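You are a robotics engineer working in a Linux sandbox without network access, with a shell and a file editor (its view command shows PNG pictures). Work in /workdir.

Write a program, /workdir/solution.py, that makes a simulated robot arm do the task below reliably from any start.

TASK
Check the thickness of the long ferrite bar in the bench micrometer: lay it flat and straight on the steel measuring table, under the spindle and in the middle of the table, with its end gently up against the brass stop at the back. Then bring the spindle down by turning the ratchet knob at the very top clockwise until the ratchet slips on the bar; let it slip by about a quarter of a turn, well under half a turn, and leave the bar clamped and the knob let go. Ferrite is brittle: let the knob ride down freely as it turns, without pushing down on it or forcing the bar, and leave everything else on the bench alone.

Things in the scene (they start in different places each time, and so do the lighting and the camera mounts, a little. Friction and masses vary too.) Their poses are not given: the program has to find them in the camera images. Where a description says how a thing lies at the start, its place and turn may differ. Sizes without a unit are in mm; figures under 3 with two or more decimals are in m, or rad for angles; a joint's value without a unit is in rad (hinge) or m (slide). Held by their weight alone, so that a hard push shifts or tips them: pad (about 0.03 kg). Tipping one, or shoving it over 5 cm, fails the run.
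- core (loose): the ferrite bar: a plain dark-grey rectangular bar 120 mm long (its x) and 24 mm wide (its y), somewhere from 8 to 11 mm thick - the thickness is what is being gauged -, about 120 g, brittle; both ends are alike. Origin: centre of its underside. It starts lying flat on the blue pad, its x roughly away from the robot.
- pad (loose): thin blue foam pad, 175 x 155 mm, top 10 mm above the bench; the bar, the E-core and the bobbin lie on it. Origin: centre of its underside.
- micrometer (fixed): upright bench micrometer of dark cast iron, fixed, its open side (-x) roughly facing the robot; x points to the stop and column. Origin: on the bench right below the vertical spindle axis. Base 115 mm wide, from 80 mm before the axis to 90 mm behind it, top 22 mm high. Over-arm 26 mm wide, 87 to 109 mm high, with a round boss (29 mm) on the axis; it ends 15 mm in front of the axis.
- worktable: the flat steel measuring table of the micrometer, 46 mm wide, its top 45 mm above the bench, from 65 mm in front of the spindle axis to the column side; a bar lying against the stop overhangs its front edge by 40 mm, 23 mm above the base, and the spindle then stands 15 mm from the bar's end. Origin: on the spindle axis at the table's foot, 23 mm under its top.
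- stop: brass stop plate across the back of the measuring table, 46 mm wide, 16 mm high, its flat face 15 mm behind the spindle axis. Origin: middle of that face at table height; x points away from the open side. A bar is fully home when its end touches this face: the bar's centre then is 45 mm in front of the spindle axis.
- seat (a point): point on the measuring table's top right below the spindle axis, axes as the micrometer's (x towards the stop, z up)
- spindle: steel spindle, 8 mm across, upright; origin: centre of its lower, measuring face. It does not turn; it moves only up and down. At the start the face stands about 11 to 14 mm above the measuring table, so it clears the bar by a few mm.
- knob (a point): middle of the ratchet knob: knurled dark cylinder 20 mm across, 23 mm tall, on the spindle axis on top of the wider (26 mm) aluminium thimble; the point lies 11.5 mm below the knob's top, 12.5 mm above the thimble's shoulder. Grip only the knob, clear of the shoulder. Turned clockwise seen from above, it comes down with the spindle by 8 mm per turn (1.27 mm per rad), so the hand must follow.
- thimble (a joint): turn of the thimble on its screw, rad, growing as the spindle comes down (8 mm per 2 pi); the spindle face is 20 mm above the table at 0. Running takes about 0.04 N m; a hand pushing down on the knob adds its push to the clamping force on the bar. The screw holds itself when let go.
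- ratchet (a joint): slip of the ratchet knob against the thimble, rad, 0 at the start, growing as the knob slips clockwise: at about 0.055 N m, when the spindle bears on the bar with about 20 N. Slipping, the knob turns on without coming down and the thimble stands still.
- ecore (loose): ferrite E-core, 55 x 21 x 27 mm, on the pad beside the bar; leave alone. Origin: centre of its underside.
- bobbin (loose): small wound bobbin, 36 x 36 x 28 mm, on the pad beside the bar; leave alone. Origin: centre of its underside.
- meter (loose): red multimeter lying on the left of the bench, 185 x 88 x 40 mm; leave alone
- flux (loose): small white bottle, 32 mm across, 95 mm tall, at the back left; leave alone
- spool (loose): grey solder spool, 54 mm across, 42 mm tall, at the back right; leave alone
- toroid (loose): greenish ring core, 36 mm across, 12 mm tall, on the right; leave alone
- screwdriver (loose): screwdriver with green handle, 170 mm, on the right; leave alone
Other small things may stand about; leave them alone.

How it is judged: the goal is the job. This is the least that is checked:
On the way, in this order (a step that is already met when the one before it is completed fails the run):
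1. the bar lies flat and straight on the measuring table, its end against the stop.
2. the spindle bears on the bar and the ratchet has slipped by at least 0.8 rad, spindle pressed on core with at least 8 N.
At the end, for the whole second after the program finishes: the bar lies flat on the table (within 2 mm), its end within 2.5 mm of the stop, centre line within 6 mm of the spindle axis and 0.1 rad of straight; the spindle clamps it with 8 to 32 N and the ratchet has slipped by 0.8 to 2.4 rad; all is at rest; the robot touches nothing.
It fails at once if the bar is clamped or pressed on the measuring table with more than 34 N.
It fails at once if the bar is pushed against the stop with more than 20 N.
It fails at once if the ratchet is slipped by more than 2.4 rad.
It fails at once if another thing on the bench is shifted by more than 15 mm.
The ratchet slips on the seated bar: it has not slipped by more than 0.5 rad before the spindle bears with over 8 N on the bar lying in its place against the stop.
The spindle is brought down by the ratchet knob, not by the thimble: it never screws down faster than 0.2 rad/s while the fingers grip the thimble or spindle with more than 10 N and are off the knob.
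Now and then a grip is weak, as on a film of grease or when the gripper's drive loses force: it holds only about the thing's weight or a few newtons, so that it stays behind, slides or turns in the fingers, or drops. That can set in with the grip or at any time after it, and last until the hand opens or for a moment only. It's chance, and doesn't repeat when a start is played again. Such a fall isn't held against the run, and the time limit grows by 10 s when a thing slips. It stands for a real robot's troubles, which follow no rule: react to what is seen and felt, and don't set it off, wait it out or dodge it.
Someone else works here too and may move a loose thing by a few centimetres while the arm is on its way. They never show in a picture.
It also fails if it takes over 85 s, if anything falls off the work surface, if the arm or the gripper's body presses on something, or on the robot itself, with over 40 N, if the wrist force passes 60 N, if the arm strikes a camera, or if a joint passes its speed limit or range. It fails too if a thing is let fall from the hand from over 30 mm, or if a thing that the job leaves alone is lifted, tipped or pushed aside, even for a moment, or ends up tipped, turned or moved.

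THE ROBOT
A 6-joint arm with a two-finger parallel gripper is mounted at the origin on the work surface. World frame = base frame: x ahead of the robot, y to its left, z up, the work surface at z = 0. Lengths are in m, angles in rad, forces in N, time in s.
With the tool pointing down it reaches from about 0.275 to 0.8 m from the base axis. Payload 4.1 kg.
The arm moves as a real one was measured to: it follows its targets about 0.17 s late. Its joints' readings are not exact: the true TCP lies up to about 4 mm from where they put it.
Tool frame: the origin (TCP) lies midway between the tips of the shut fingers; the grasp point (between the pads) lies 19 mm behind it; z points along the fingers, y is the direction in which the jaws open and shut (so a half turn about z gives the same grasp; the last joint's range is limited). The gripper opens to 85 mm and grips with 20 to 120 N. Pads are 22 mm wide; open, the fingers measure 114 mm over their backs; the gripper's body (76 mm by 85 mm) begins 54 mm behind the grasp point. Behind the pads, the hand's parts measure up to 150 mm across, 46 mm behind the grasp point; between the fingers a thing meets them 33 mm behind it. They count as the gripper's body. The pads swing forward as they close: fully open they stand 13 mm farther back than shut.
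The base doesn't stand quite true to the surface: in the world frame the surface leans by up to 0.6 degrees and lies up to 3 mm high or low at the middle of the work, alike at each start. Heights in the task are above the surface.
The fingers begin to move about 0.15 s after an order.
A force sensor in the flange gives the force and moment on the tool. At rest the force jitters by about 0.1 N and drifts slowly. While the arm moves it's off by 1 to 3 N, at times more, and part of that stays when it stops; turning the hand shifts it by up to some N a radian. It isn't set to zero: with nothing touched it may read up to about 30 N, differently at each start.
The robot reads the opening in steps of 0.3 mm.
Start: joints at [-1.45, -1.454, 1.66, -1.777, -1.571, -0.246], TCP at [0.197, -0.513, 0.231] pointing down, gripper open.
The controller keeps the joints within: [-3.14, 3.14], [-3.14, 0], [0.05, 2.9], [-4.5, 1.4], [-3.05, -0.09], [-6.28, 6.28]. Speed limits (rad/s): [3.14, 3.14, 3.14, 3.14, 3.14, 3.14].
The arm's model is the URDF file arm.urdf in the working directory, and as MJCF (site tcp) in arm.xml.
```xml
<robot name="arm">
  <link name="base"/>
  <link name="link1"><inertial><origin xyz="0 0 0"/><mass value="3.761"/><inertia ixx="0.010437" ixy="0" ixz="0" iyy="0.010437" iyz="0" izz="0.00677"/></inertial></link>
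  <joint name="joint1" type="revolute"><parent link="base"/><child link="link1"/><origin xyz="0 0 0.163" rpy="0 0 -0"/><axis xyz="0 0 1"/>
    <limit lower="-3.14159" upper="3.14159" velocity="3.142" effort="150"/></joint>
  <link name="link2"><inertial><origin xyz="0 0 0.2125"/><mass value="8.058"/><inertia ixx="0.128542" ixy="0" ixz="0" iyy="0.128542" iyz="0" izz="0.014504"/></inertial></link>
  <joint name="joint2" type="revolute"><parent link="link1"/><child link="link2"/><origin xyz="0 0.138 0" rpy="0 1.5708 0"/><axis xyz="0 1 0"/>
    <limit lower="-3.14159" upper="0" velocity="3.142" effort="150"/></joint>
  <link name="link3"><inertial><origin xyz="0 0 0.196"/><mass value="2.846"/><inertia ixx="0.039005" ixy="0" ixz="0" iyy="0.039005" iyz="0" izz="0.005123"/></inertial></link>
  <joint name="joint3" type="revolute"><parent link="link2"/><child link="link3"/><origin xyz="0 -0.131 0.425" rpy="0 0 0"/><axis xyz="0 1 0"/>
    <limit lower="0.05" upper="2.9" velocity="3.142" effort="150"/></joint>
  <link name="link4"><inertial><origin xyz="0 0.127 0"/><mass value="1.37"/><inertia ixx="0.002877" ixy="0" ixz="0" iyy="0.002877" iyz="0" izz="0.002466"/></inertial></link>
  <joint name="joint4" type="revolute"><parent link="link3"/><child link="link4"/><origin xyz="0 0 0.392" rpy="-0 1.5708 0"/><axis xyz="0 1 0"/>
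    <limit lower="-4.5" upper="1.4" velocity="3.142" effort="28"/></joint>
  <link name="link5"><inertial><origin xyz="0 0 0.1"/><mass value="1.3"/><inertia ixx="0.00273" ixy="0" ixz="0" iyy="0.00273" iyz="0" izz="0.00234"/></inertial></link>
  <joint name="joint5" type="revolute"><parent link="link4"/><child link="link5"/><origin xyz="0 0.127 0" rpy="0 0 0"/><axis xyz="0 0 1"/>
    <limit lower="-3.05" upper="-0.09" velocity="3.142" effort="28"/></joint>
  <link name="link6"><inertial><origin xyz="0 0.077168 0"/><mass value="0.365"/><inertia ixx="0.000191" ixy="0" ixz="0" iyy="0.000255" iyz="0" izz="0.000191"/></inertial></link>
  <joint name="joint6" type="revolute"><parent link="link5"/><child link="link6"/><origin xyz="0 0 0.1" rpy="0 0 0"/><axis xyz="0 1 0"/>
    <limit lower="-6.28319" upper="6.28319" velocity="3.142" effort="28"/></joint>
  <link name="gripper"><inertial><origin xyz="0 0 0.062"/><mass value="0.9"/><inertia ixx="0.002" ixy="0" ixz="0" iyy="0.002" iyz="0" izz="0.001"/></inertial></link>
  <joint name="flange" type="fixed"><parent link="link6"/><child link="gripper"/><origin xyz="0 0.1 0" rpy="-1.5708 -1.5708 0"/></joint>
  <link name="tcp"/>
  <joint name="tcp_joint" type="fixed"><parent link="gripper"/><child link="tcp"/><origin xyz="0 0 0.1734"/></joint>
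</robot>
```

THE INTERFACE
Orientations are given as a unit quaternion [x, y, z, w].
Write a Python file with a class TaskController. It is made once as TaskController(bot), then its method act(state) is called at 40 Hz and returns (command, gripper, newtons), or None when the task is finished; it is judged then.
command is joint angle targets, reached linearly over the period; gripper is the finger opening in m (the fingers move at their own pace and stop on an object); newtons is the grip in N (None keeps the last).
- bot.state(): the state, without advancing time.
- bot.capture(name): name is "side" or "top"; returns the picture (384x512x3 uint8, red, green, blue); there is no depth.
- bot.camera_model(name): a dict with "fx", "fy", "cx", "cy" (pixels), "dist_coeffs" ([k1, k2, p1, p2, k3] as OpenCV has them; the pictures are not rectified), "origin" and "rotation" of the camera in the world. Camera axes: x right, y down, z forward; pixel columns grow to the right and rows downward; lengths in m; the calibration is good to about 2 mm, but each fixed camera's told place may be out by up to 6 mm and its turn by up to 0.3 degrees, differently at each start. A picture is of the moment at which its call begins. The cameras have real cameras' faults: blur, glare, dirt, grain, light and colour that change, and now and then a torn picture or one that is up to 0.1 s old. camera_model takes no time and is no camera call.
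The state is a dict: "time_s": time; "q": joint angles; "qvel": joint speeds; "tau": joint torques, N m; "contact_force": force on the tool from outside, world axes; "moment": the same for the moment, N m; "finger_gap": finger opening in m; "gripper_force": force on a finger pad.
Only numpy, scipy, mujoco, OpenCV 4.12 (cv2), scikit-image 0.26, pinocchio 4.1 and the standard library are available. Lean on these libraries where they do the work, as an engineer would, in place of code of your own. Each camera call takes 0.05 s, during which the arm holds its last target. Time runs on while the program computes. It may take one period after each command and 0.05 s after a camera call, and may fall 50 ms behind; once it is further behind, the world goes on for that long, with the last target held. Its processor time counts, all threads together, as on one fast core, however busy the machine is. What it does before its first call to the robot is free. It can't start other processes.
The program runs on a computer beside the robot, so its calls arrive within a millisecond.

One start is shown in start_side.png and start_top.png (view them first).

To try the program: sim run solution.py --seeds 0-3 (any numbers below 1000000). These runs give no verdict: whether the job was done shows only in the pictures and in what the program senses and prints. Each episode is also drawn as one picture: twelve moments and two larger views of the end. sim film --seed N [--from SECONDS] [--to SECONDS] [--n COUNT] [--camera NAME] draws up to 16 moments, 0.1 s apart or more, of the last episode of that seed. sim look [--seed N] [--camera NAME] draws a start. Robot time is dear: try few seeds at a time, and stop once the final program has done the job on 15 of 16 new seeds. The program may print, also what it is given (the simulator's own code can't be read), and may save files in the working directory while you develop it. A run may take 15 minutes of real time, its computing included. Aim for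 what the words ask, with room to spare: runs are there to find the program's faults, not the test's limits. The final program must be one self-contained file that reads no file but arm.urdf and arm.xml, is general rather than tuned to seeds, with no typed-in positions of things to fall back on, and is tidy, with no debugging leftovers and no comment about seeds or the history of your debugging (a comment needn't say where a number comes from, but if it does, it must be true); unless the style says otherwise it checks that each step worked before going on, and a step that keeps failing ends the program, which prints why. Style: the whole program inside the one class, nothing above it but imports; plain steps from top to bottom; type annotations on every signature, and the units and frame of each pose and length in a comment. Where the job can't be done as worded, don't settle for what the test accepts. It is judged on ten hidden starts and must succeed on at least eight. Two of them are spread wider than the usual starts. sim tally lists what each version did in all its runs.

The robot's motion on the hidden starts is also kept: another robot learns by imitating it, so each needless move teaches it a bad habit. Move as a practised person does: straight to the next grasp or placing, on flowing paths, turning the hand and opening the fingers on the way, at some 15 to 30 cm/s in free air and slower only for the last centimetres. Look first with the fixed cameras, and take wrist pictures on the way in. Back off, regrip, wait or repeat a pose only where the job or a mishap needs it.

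View /workdir/start_side.png

View /workdir/start_top.png

```bash
cd /workdir; ls -la; cat arm.xml; sim --help; nproc; python -V
```

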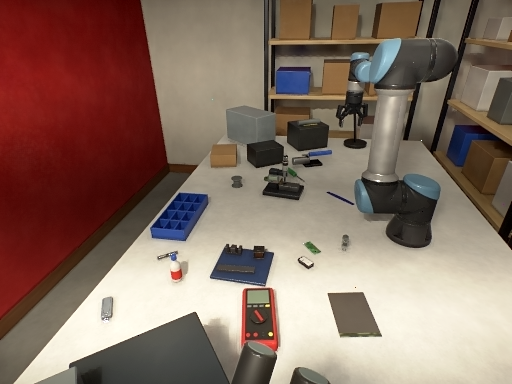

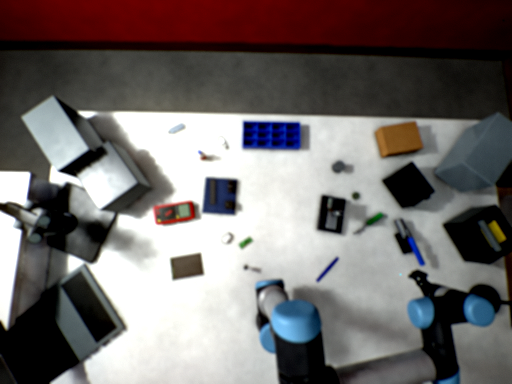

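```text
total 460
drwxr-xr-x  3 agent agent   4096 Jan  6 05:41 .
drwxr-xr-x 23 root  root    4096 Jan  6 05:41 ..
-rw-r--r--  1 agent agent   2853 Jan  1  1970 arm.urdf
-rw-r--r--  1 agent agent   1908 Jan  1  1970 arm.xml
drwxr-xr-x  2 agent agent   4096 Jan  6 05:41 pics
-rw-r--r--  1 agent agent 236469 Jan  1  1970 start_side.png
-rw-r--r--  1 agent agent 209512 Jan  1  1970 start_top.png
<mujoco model="arm">
  <compiler angle="radian" eulerseq="XYZ"/>
  <worldbody>
    <body name="link1" pos="0 0 0.163" euler="0 0 -0">
      <joint name="joint1" axis="0 0 1" range="-3.14159 3.14159" armature="2.92"/>
      <inertial pos="0 0 0" mass="3.761" fullinertia="0.010437 0.010437 0.00677 0 0 0"/>
      <body name="link2" pos="0 0.138 0" euler="0 1.5708 0">
        <joint name="joint2" axis="0 1 0" range="-3.14159 0" armature="2.92"/>
        <inertial pos="0 0 0.2125" mass="8.058" fullinertia="0.128542 0.128542 0.014504 0 0 0"/>
        <body name="link3" pos="0 -0.131 0.425" euler="0 0 0">
          <joint name="joint3" axis="0 1 0" range="0.05 2.9" armature="2.59"/>
          <inertial pos="0 0 0.196" mass="2.846" fullinertia="0.039005 0.039005 0.005123 0 0 0"/>
          <body name="link4" pos="0 0 0.392" euler="-0 1.5708 0">
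            <joint name="joint4" axis="0 1 0" range="-4.5 1.4" armature="0.302"/>
            <inertial pos="0 0.127 0" mass="1.37" fullinertia="0.002877 0.002877 0.002466 0 0 0"/>
            <body name="link5" pos="0 0.127 0" euler="0 0 0">
              <joint name="joint5" axis="0 0 1" range="-3.05 -0.09" armature="0.297"/>
              <inertial pos="0 0 0.1" mass="1.3" fullinertia="0.00273 0.00273 0.00234 0 0 0"/>
              <body name="link6" pos="0 0 0.1" euler="0 0 0">
                <joint name="joint6" axis="0 1 0" range="-6.28319 6.28319" armature="0.292"/>
                <inertial pos="0 0.077168 0" mass="0.365" fullinertia="0.000191 0.000255 0.000191 0 0 0"/>
                <body name="gripper" pos="0 0.1 0" euler="-1.5708 -1.5708 0">
                  <inertial pos="0 0 0.062" mass="0.9" diaginertia="0.002 0.002 0.001"/>
                  <site name="tcp" pos="0 0 0.1734"/>
                </body>
              </body>
            </body>
          </body>
        </body>
      </body>
    </body>
  </worldbody>
</mujoco>usage: sim [-h] {run,look,film,tally} ...

positional arguments:
  {run,look,film,tally}

options:
  -h, --help            show this help message and exit
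4
Python 3.13.15
```

```bash
cd /workdir; for c in run look film tally; do sim $c --help; done; ls pics; which sim; python -c "
import cv2
for n,b in (('side',(190,140,340,300)),('top',(180,150,400,260))):
    im=cv2.imread(f'start_{n}.png'); c=im[b[1]:b[3],b[0]:b[2]]
    cv2.imwrite(f'/tmp/z_{n}.png',cv2.resize(c,None,fx=6,fy=6,interpolation=cv2.INTER_CUBIC))
"
```

View /tmp/z_side.png

View /tmp/z_top.png

```text
usage: sim run [-h] [--seeds SEEDS] [--film] program

positional arguments:
  program

options:
  -h, --help     show this help message and exit
  --seeds SEEDS
  --film
usage: sim look [-h] [--seed SEED] [--camera CAMERA]

options:
  -h, --help       show this help message and exit
  --seed SEED
  --camera CAMERA
usage: sim film [-h] [--seed SEED] [--from START] [--to STOP] [--n N]
                [--camera CAMERA]

options:
  -h, --help       show this help message and exit
  --seed SEED
  --from START
  --to STOP
  --n N
  --camera CAMERA
usage: sim tally [-h] [program]

positional arguments:
  program

options:
  -h, --help  show this help message and exit
/bin/sim
```

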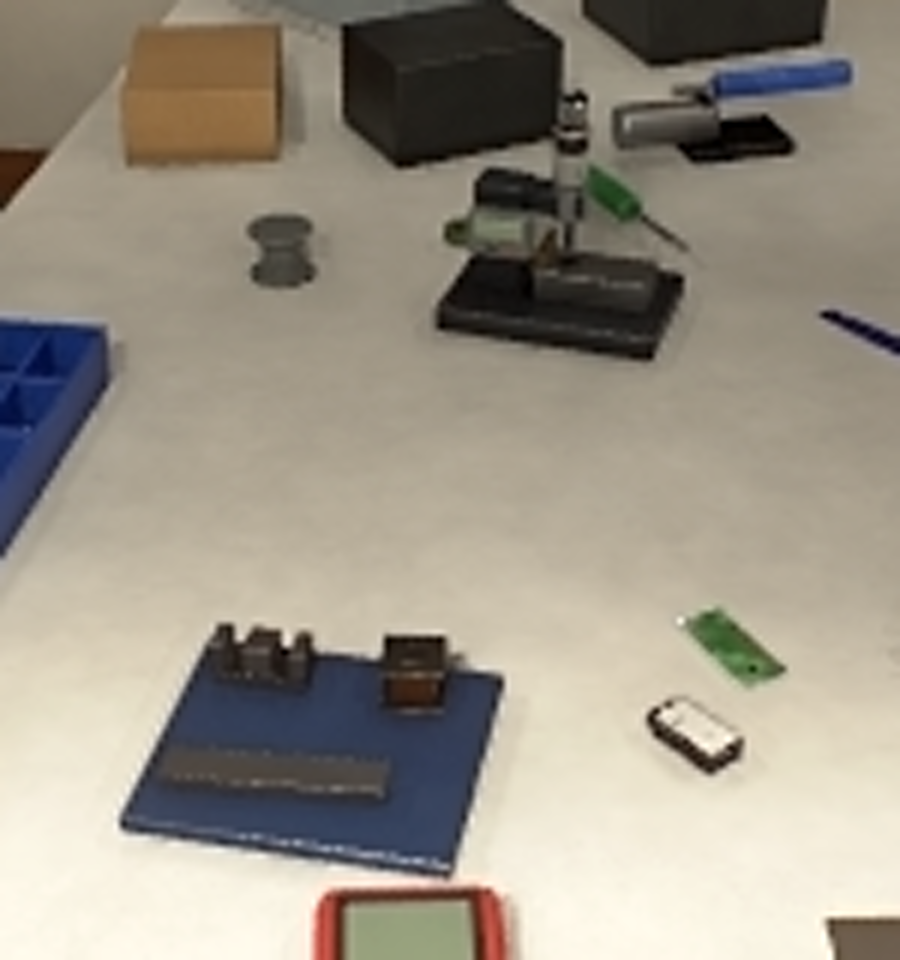

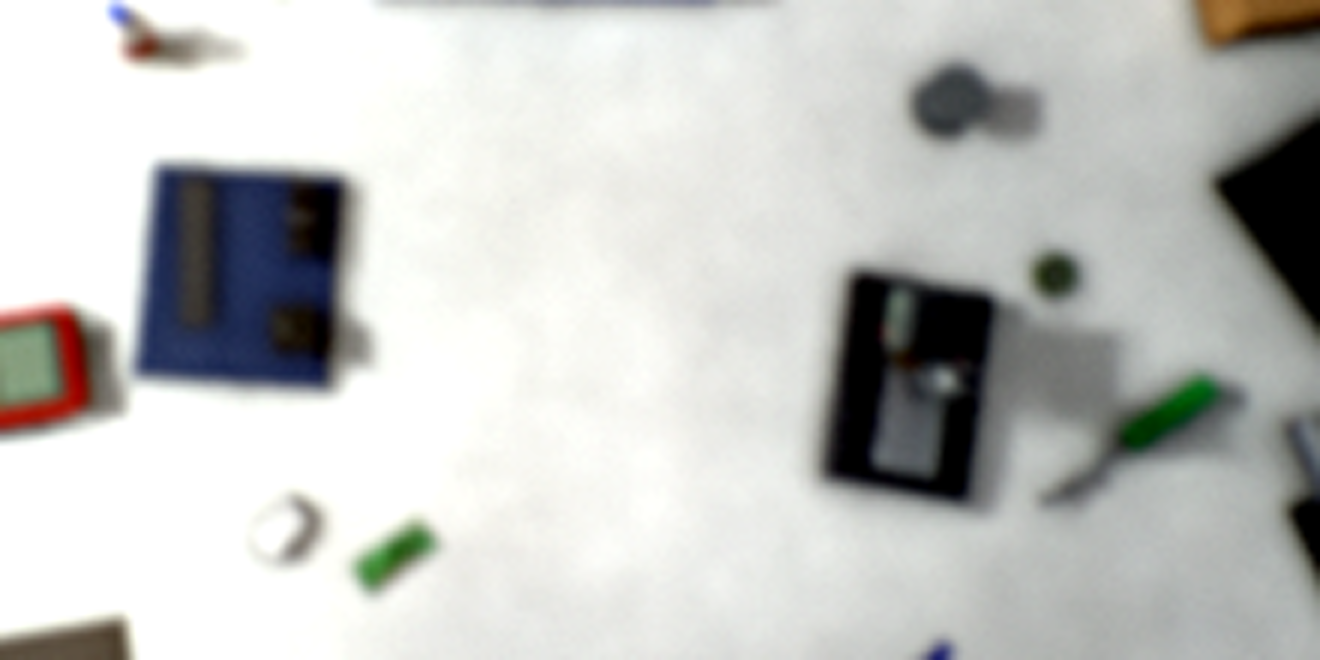

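```bash
cd /workdir; mkdir -p dev data; cat > dev/probe0.py <<'E'
import numpy as np, pickle, time, os
class TaskController:
    def __init__(self, bot):
        self.bot=bot
        d={'cam':{n:bot.camera_model(n) for n in('side','top')},'img':{'side':[],'top':[]},'st':bot.state()}
        for i in range(4):
            for n in ('side','top'): d['img'][n].append(bot.capture(n))
        k=len(os.listdir('/workdir/data'))
        pickle.dump(d,open(f'/workdir/data/p{time.time():.3f}.pkl','wb'))
        print(d['cam'],d['st'])
    def act(self,s): return None
E
sim run dev/probe0.py --seeds 0-1; ls data pics
```

```text
seed 0: ran (1.7 s)
  peaks (forces smoothed over 0.04 s; joint_speed as a share of its limit): {'wrist_N': 0.02, 'joint_speed': 0.0}
  printed:
    {'side': {'fx': 319.6, 'fy': 319.6, 'cx': 256.78000000000003, 'cy': 198.7, 'dist_coeffs': array([0.0338, 0.    , 0.    , 0.    , 0.    ]), 'origin': array([0.36159235, 1.02604071, 0.68164402]), 'rotation': array([-0.09561578,  0.85771533, -0.50341251,  0.04192718])}, 'top': {'fx': 267.2, 'fy': 267.2, 'cx': 259.84285714285716, 'cy': 192.64285714285714, 'dist_coeffs': array([-0.0207,  0.    ,  0.    ,  0.    ,  0.    ]), 'origin': array([0.37475789, 0.039484  , 1.25119543]), 'rotation': array([-0.70224021,  0.70762207, -0.05413125,  0.05656415])}} {'time_s': 0.0, 'q': array([-1.450116, -1.453512,  1.660032, -1.777296, -1.5708  , -0.246156]), 'qvel': array([ 5.30844029e-04,  1.98834472e-05, -1.00691084e-03, -1.97200286e-04,
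           -4.93546062e-04, -2.30444482e-04]), 'tau': array([ 1.14359884e-01, -2.76370454e+01, -2.27504115e+01, -2.54813527e+00,
            1.09636474e-02,  5.01069832e-03]), 'contact_force': array([ 2.52601109,  4.56506243, -7.6279844 ]), 'moment': array([ 0.15026014, -0.01301396,  0.04249435]), 'gripper_force': 0.0, 'finger_gap': 0.085365}
seed 1: ran (1.7 s)
  peaks (forces smoothed over 0.04 s; joint_speed as a share of its limit): {'wrist_N': 0.02, 'joint_speed': 0.0}
  printed:
    {'side': {'fx': 319.6, 'fy': 319.6, 'cx': 256.78000000000003, 'cy': 198.7, 'dist_coeffs': array([0.0338, 0.    , 0.    , 0.    , 0.    ]), 'origin': array([0.36128169, 1.04028469, 0.69614942]), 'rotation': array([-0.07597741,  0.86182616, -0.49887785,  0.05102941])}, 'top': {'fx': 267.2, 'fy': 267.2, 'cx': 259.84285714285716, 'cy': 192.64285714285714, 'dist_coeffs': array([-0.0207,  0.    ,  0.    ,  0.    ,  0.    ]), 'origin': array([0.35743136, 0.04993226, 1.27246425]), 'rotation': array([-0.69732964,  0.71197119, -0.05543602,  0.06128007])}} {'time_s': 0.0, 'q': array([-1.450092, -1.453488,  1.660008, -1.77732 , -1.570788, -0.246084]), 'qvel': array([-6.62086359e-05,  4.40763936e-04, -8.79569799e-04,  1.26200363e-04,
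            1.16786514e-03,  5.22898871e-04]), 'tau': array([ 1.17030817e-01, -2.76531965e+01, -2.27443155e+01, -2.54630614e+00,
            2.45741277e-02,  1.15537538e-02]), 'contact_force': array([ 0.59971274, -4.55872399, -1.97255636]), 'moment': array([0.01483614, 0.0029474 , 0.00568562]), 'gripper_force': 0.0, 'finger_gap': 0.085365}
2 run
data:
p1799214101.602.pkl
p1799214101.618.pkl

pics:
```

```bash
cd /workdir; sim look --seed 1; sim look --seed 2 --camera top; ls -la pics . ; sim tally
```

```text
picture: /workdir/pics/look_1.png
picture: /workdir/pics/look_2.png
.:
total 468
drwxr-xr-x  5 agent agent   4096 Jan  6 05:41 .
drwxr-xr-x 23 root  root    4096 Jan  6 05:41 ..
-rw-r--r--  1 agent agent   2853 Jan  1  1970 arm.urdf
-rw-r--r--  1 agent agent   1908 Jan  1  1970 arm.xml
drwxr-xr-x  2 agent agent   4096 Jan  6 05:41 data
drwxr-xr-x  2 agent agent   4096 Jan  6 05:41 dev
drwxr-xr-x  2 agent agent   4096 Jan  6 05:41 pics
-rw-r--r--  1 agent agent 236469 Jan  1  1970 start_side.png
-rw-r--r--  1 agent agent 209512 Jan  1  1970 start_top.png

pics:
total 480
drwxr-xr-x 2 agent agent   4096 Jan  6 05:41 .
drwxr-xr-x 5 agent agent   4096 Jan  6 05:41 ..
-rw-r--r-- 1 agent agent 238276 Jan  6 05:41 look_1.png
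-rw-r--r-- 1 agent agent 241612 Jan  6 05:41 look_2.png
version 1, dev/probe0.py: 2 runs, on seeds 0-1; peak wrist force 0 N, highest fall 0 mm, largest shift of a thing to be left alone 0 mm
The program as it stands hasn't run.
```

View /workdir/pics/look_1.png

View /workdir/pics/look_2.png

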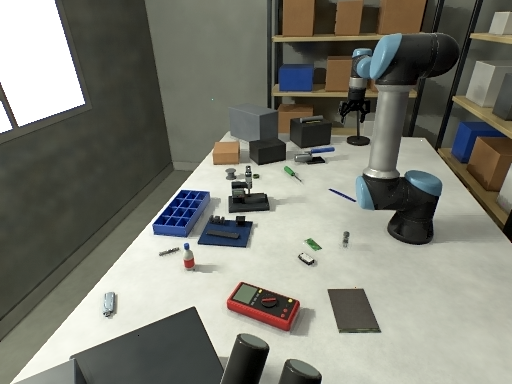

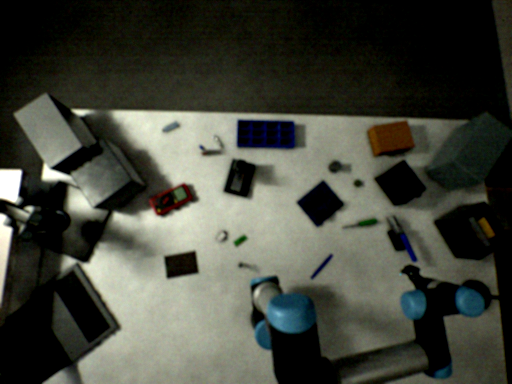

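```bash
cd /workdir; rm data/*; cat > dev/probe0.py <<'E'
import numpy as np, pickle, time, os
class TaskController:
    def __init__(self, bot):
        self.bot=bot
        d={'cam':{n:bot.camera_model(n) for n in('side','top')},'img':{'side':[],'top':[]},'st':bot.state()}
        for i in range(4):
            for n in ('side','top'): d['img'][n].append(bot.capture(n))
        tag='%08d'%int(abs(d['cam']['top']['origin'][0])*1e8)
        pickle.dump(d,open(f'/workdir/data/t{tag}.pkl','wb'))
        print('TAG',tag)
    def act(self,s): return None
E
sim run dev/probe0.py --seeds 0-23 > /tmp/o.txt; python - <<'E'
import re,os
t=open('/tmp/o.txt').read()
for s,tag in re.findall(r'seed (\d+):.*?TAG (\d+)',t,re.S): os.rename(f'data/t{tag}.pkl',f'data/s{s}.pkl')
import pickle,cv2,numpy as np
for n,b in(('top',(130,110,400,290)),('side',(130,130,400,330))):
  for h in range(2):
    T=[]
    for s in range(h*12,h*12+12):
        d=pickle.load(open(f'data/s{s}.pkl','rb'))
        im=d['img'][n][0][b[1]:b[3],b[0]:b[2],::-1]
        im=cv2.resize(im,None,fx=2,fy=2,interpolation=cv2.INTER_CUBIC); cv2.putText(im,str(s),(5,20),0,.7,(0,0,255),2);T.append(im)
    cv2.imwrite(f'/tmp/m_{n}{h}.png',np.vstack([np.hstack(T[i:i+3]) for i in range(0,12,3)]))
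E
head -5 /tmp/o.txt
```

View /tmp/m_top0.png

View /tmp/m_side0.png

View /tmp/m_top1.png

View /tmp/m_side1.png

```text
seed 0: ran (1.7 s)
  peaks (forces smoothed over 0.04 s; joint_speed as a share of its limit): {'wrist_N': 0.02, 'joint_speed': 0.0}
  printed:
    TAG 37475789
seed 1: ran (1.7 s)
```

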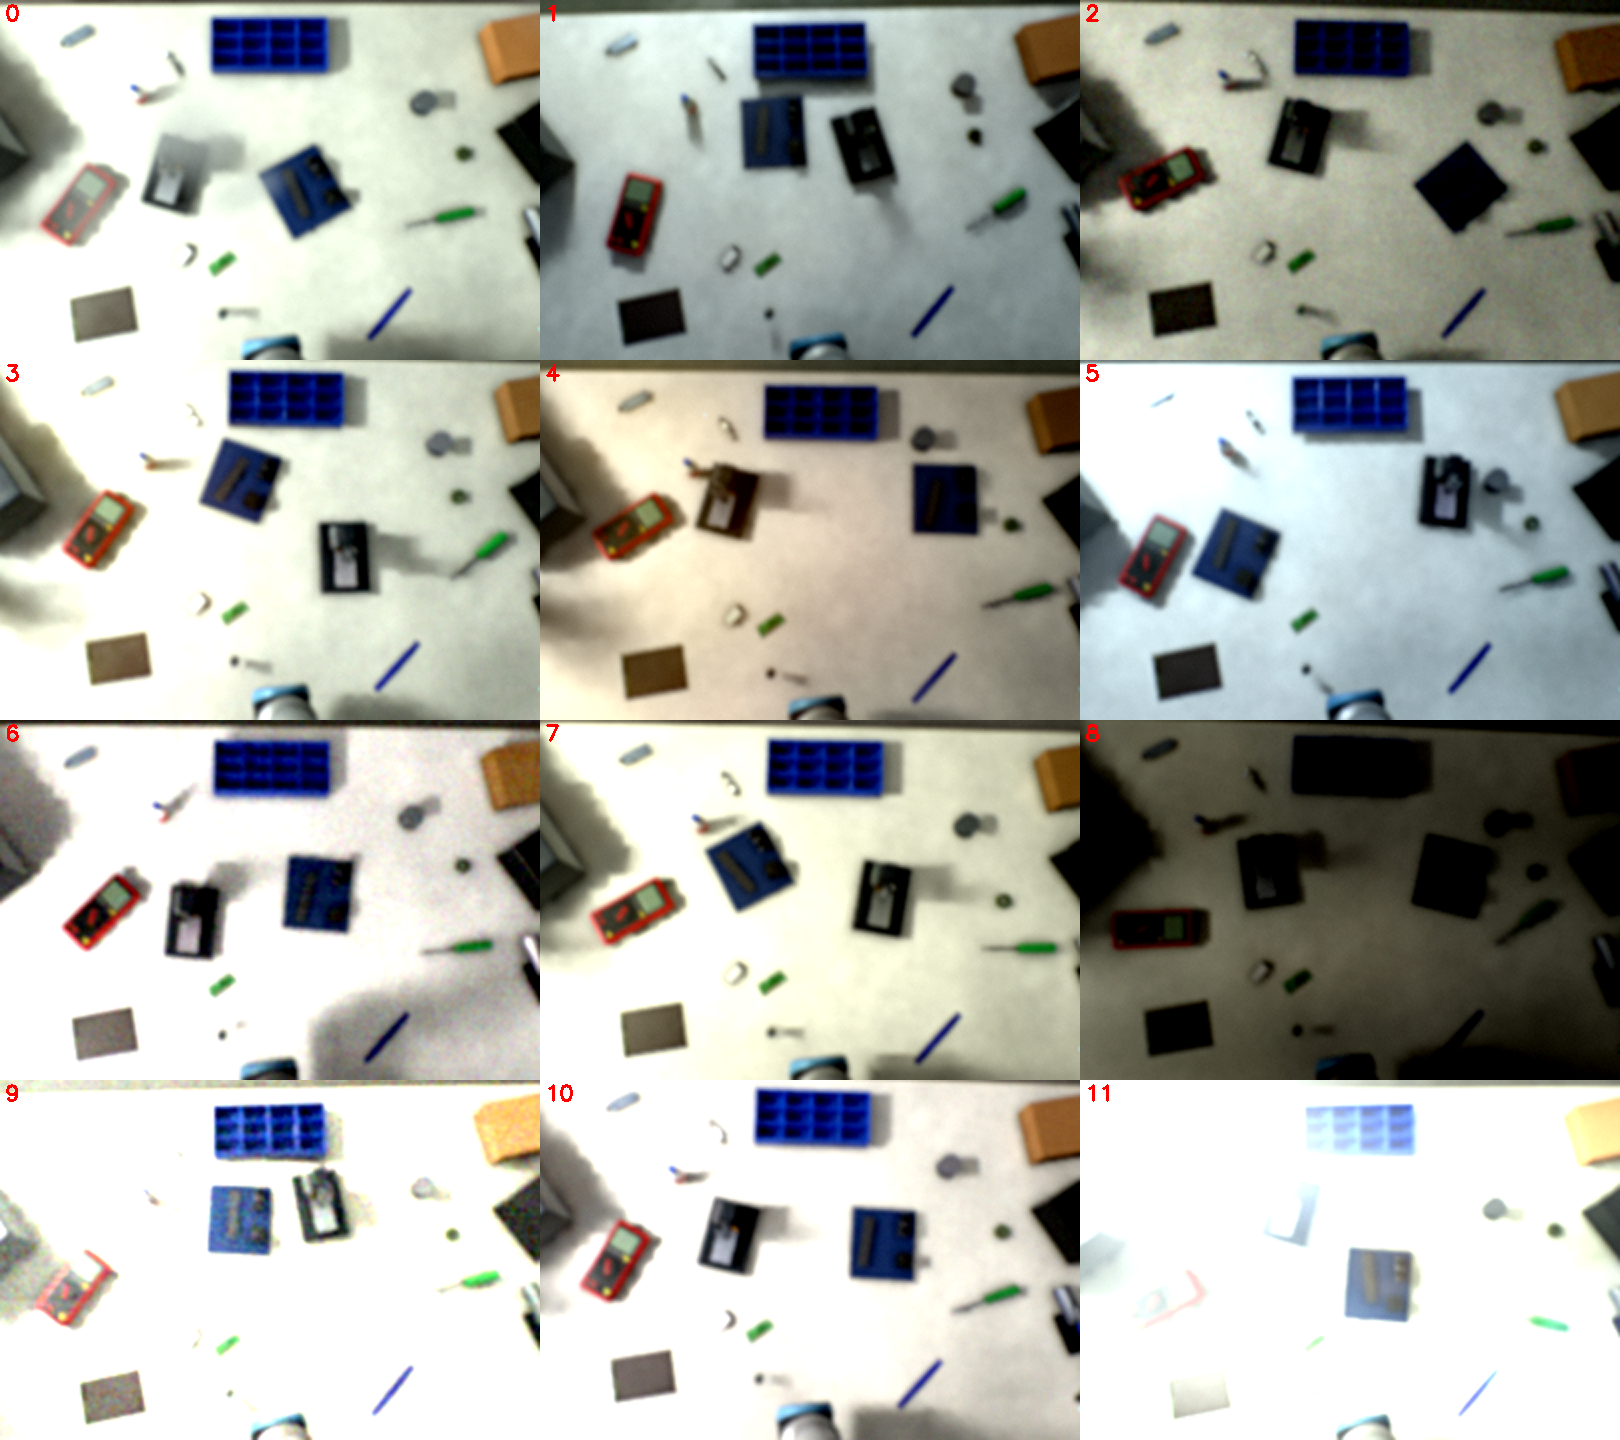

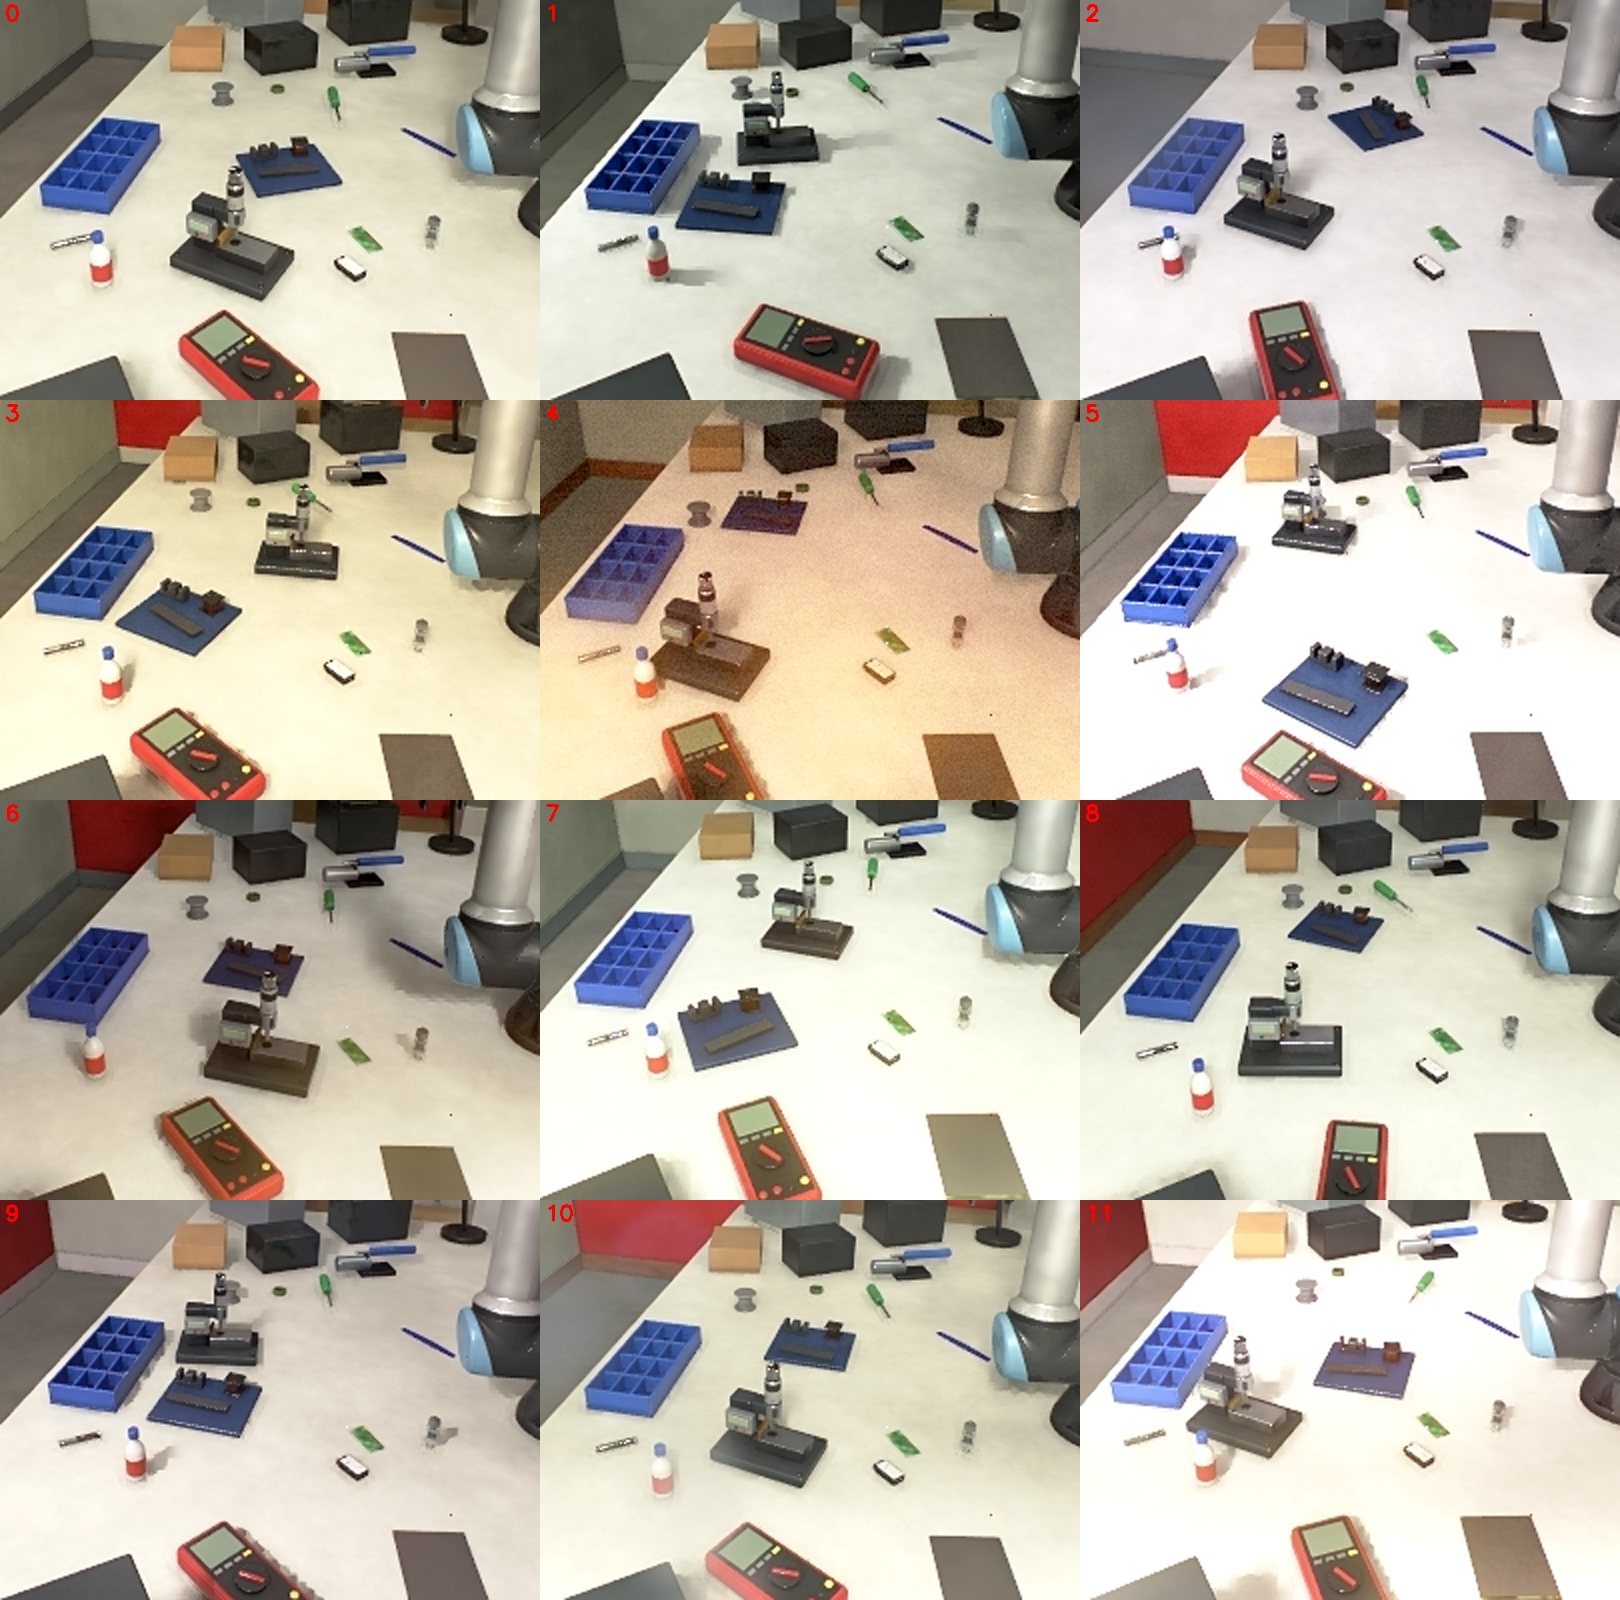

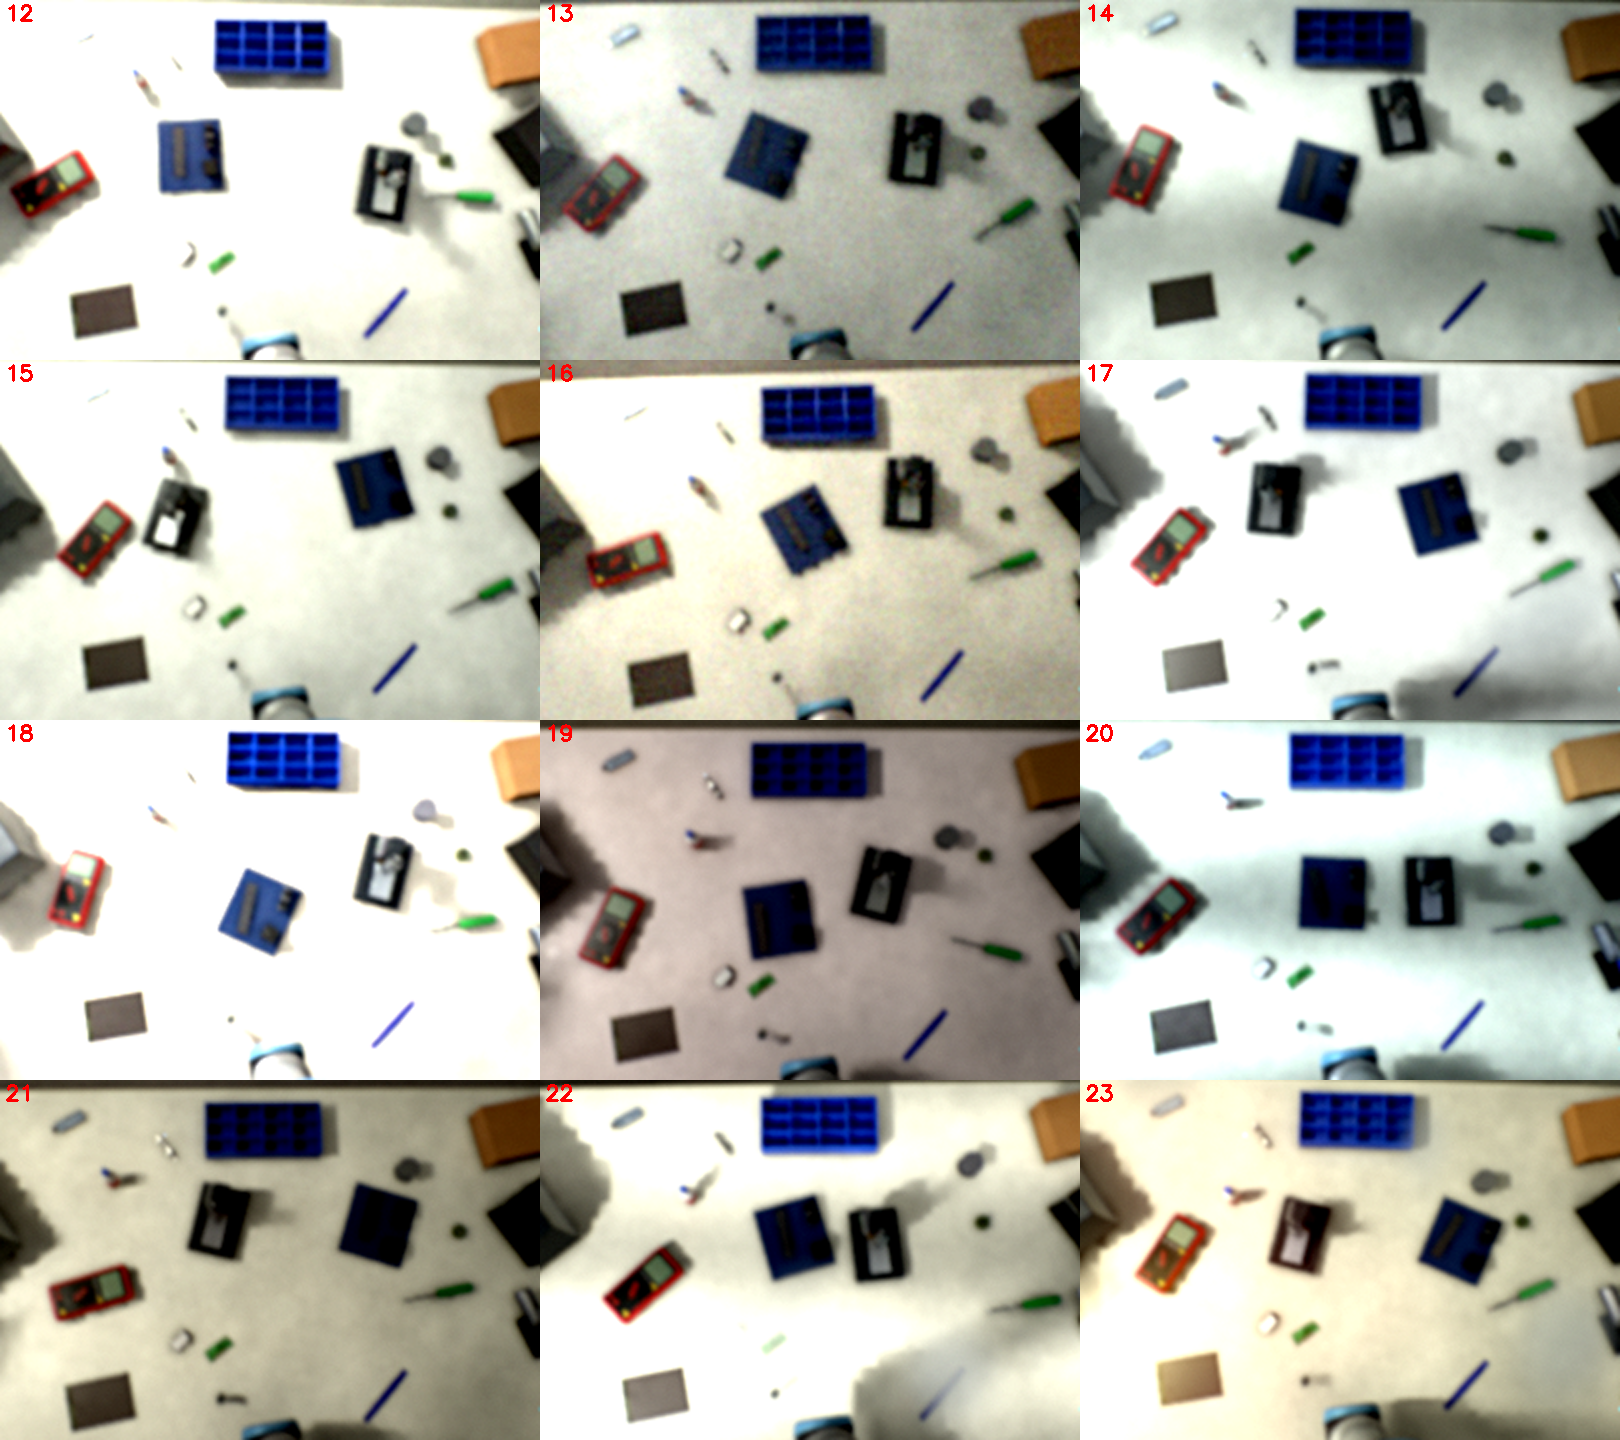

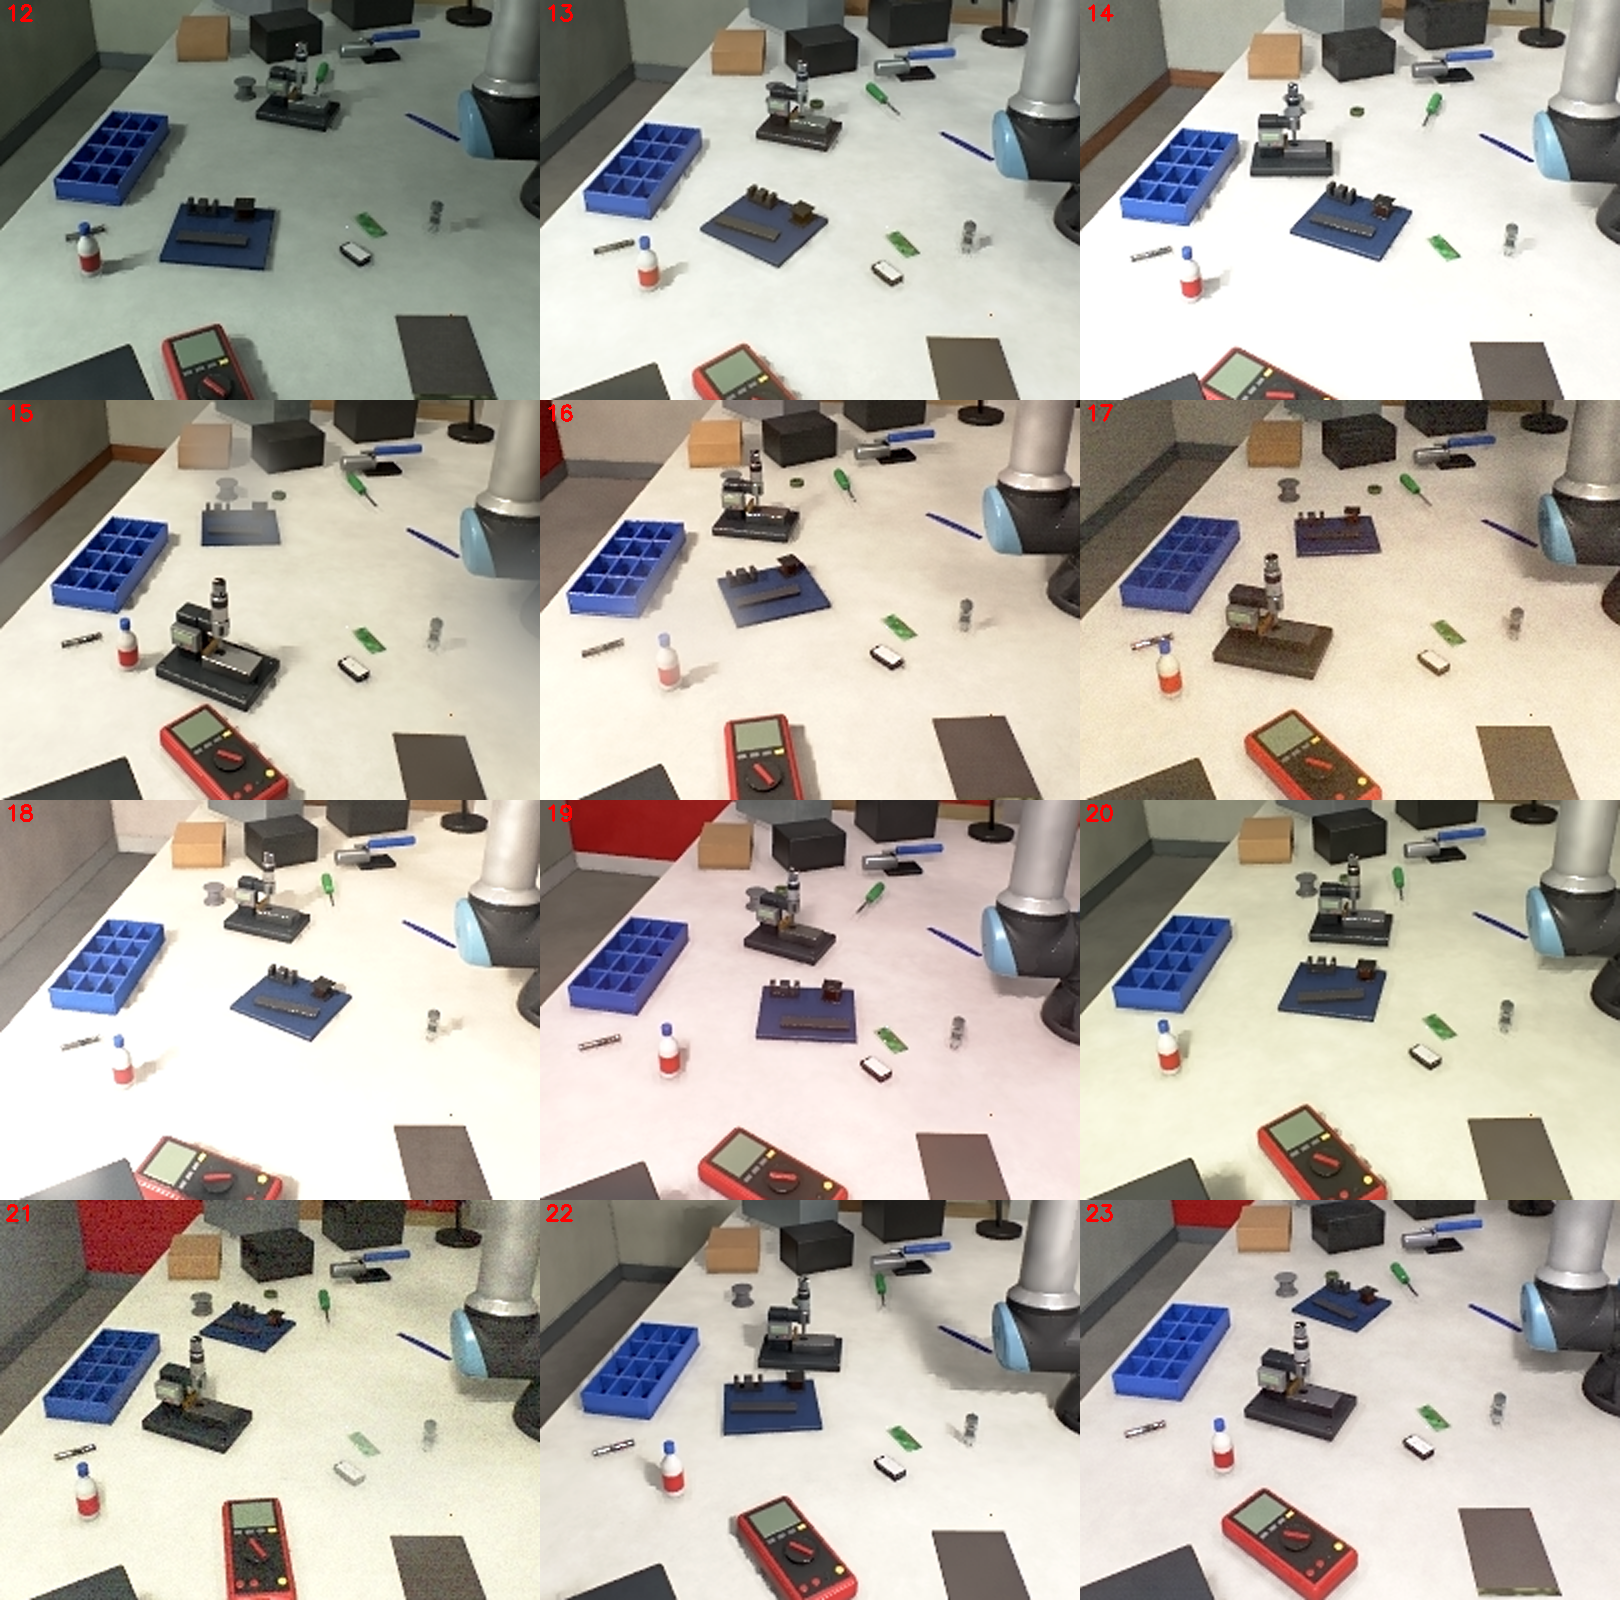

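```bash
cd /workdir; cat > dev/util.py <<'E'
import pickle,cv2,numpy as np
from scipy.spatial.transform import Rotation as Rot
def load(s): return pickle.load(open(f'/workdir/data/s{s}.pkl','rb'))
def proj(c,P):
    p=(np.atleast_2d(P)-c['origin'])@Rot.from_quat(c['rotation']).as_matrix()
    u=p[:,:2]/p[:,2:]; u=u*(1+c['dist_coeffs'][0]*(u**2).sum(1,keepdims=True))
    return u*[c['fx'],c['fy']]+[c['cx'],c['cy']]
def back(c,uv,z):
    K=np.array([[c['fx'],0,c['cx']],[0,c['fy'],c['cy']],[0,0,1]])
    u=cv2.undistortPoints(np.array(uv,float).reshape(-1,1,2),K,c['dist_coeffs']).reshape(-1,2)
    d=np.c_[u,np.ones(len(u))]@Rot.from_quat(c['rotation']).as_matrix().T
    return c['origin']+d*((z-c['origin'][2])/d[:,2:])
E
python - <<'E'
import sys; sys.path.insert(0,'dev')
from util import *
T=[]
for s,(x,y) in ((0,(247,245)),(15,(240,250)),(8,(236,240)),(23,(240,220)),(14,(236,197)),(20,(266,180))):
    d=load(s); im=np.mean(d['img']['side'],0)[y-40:y+40,x-38:x+38,::-1]
    im=(255*(im/255)**.7).astype(np.uint8)
    T.append(cv2.resize(im,None,fx=8,fy=8,interpolation=cv2.INTER_CUBIC))
cv2.imwrite('/tmp/a.png',np.vstack([np.hstack(T[:3]),np.hstack(T[3:])]))
for s in (2,4,8,11,21):
    d=load(s)
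    for n in('side','top'):
        I=np.array(d['img'][n],float); print(s,n,I.mean((1,2,3)).round(1),I.std(0).mean().round(2))
E
```

View /tmp/a.png

```text
2 side [140.7 144.7 150.5 138.1] 4.69
2 top [65.5 65.3 65.5 67. ] 3.43
4 side [129.4 131.4 132.2 128. ] 4.83
4 top [ 85.1  95.4  97.1 112.4] 10.58
8 side [139.1 136.1 139.8 142.8] 2.49
8 top [20.7 21.9 26.2 19.2] 3.84
11 side [166.  168.2 166.9 153.3] 15.4
11 top [190.2 186.6 184.5 185.6] 16.39
21 side [140.  142.3 141.7 142. ] 5.41
21 top [74.5 98.1 97.9 98.2] 10.28
```

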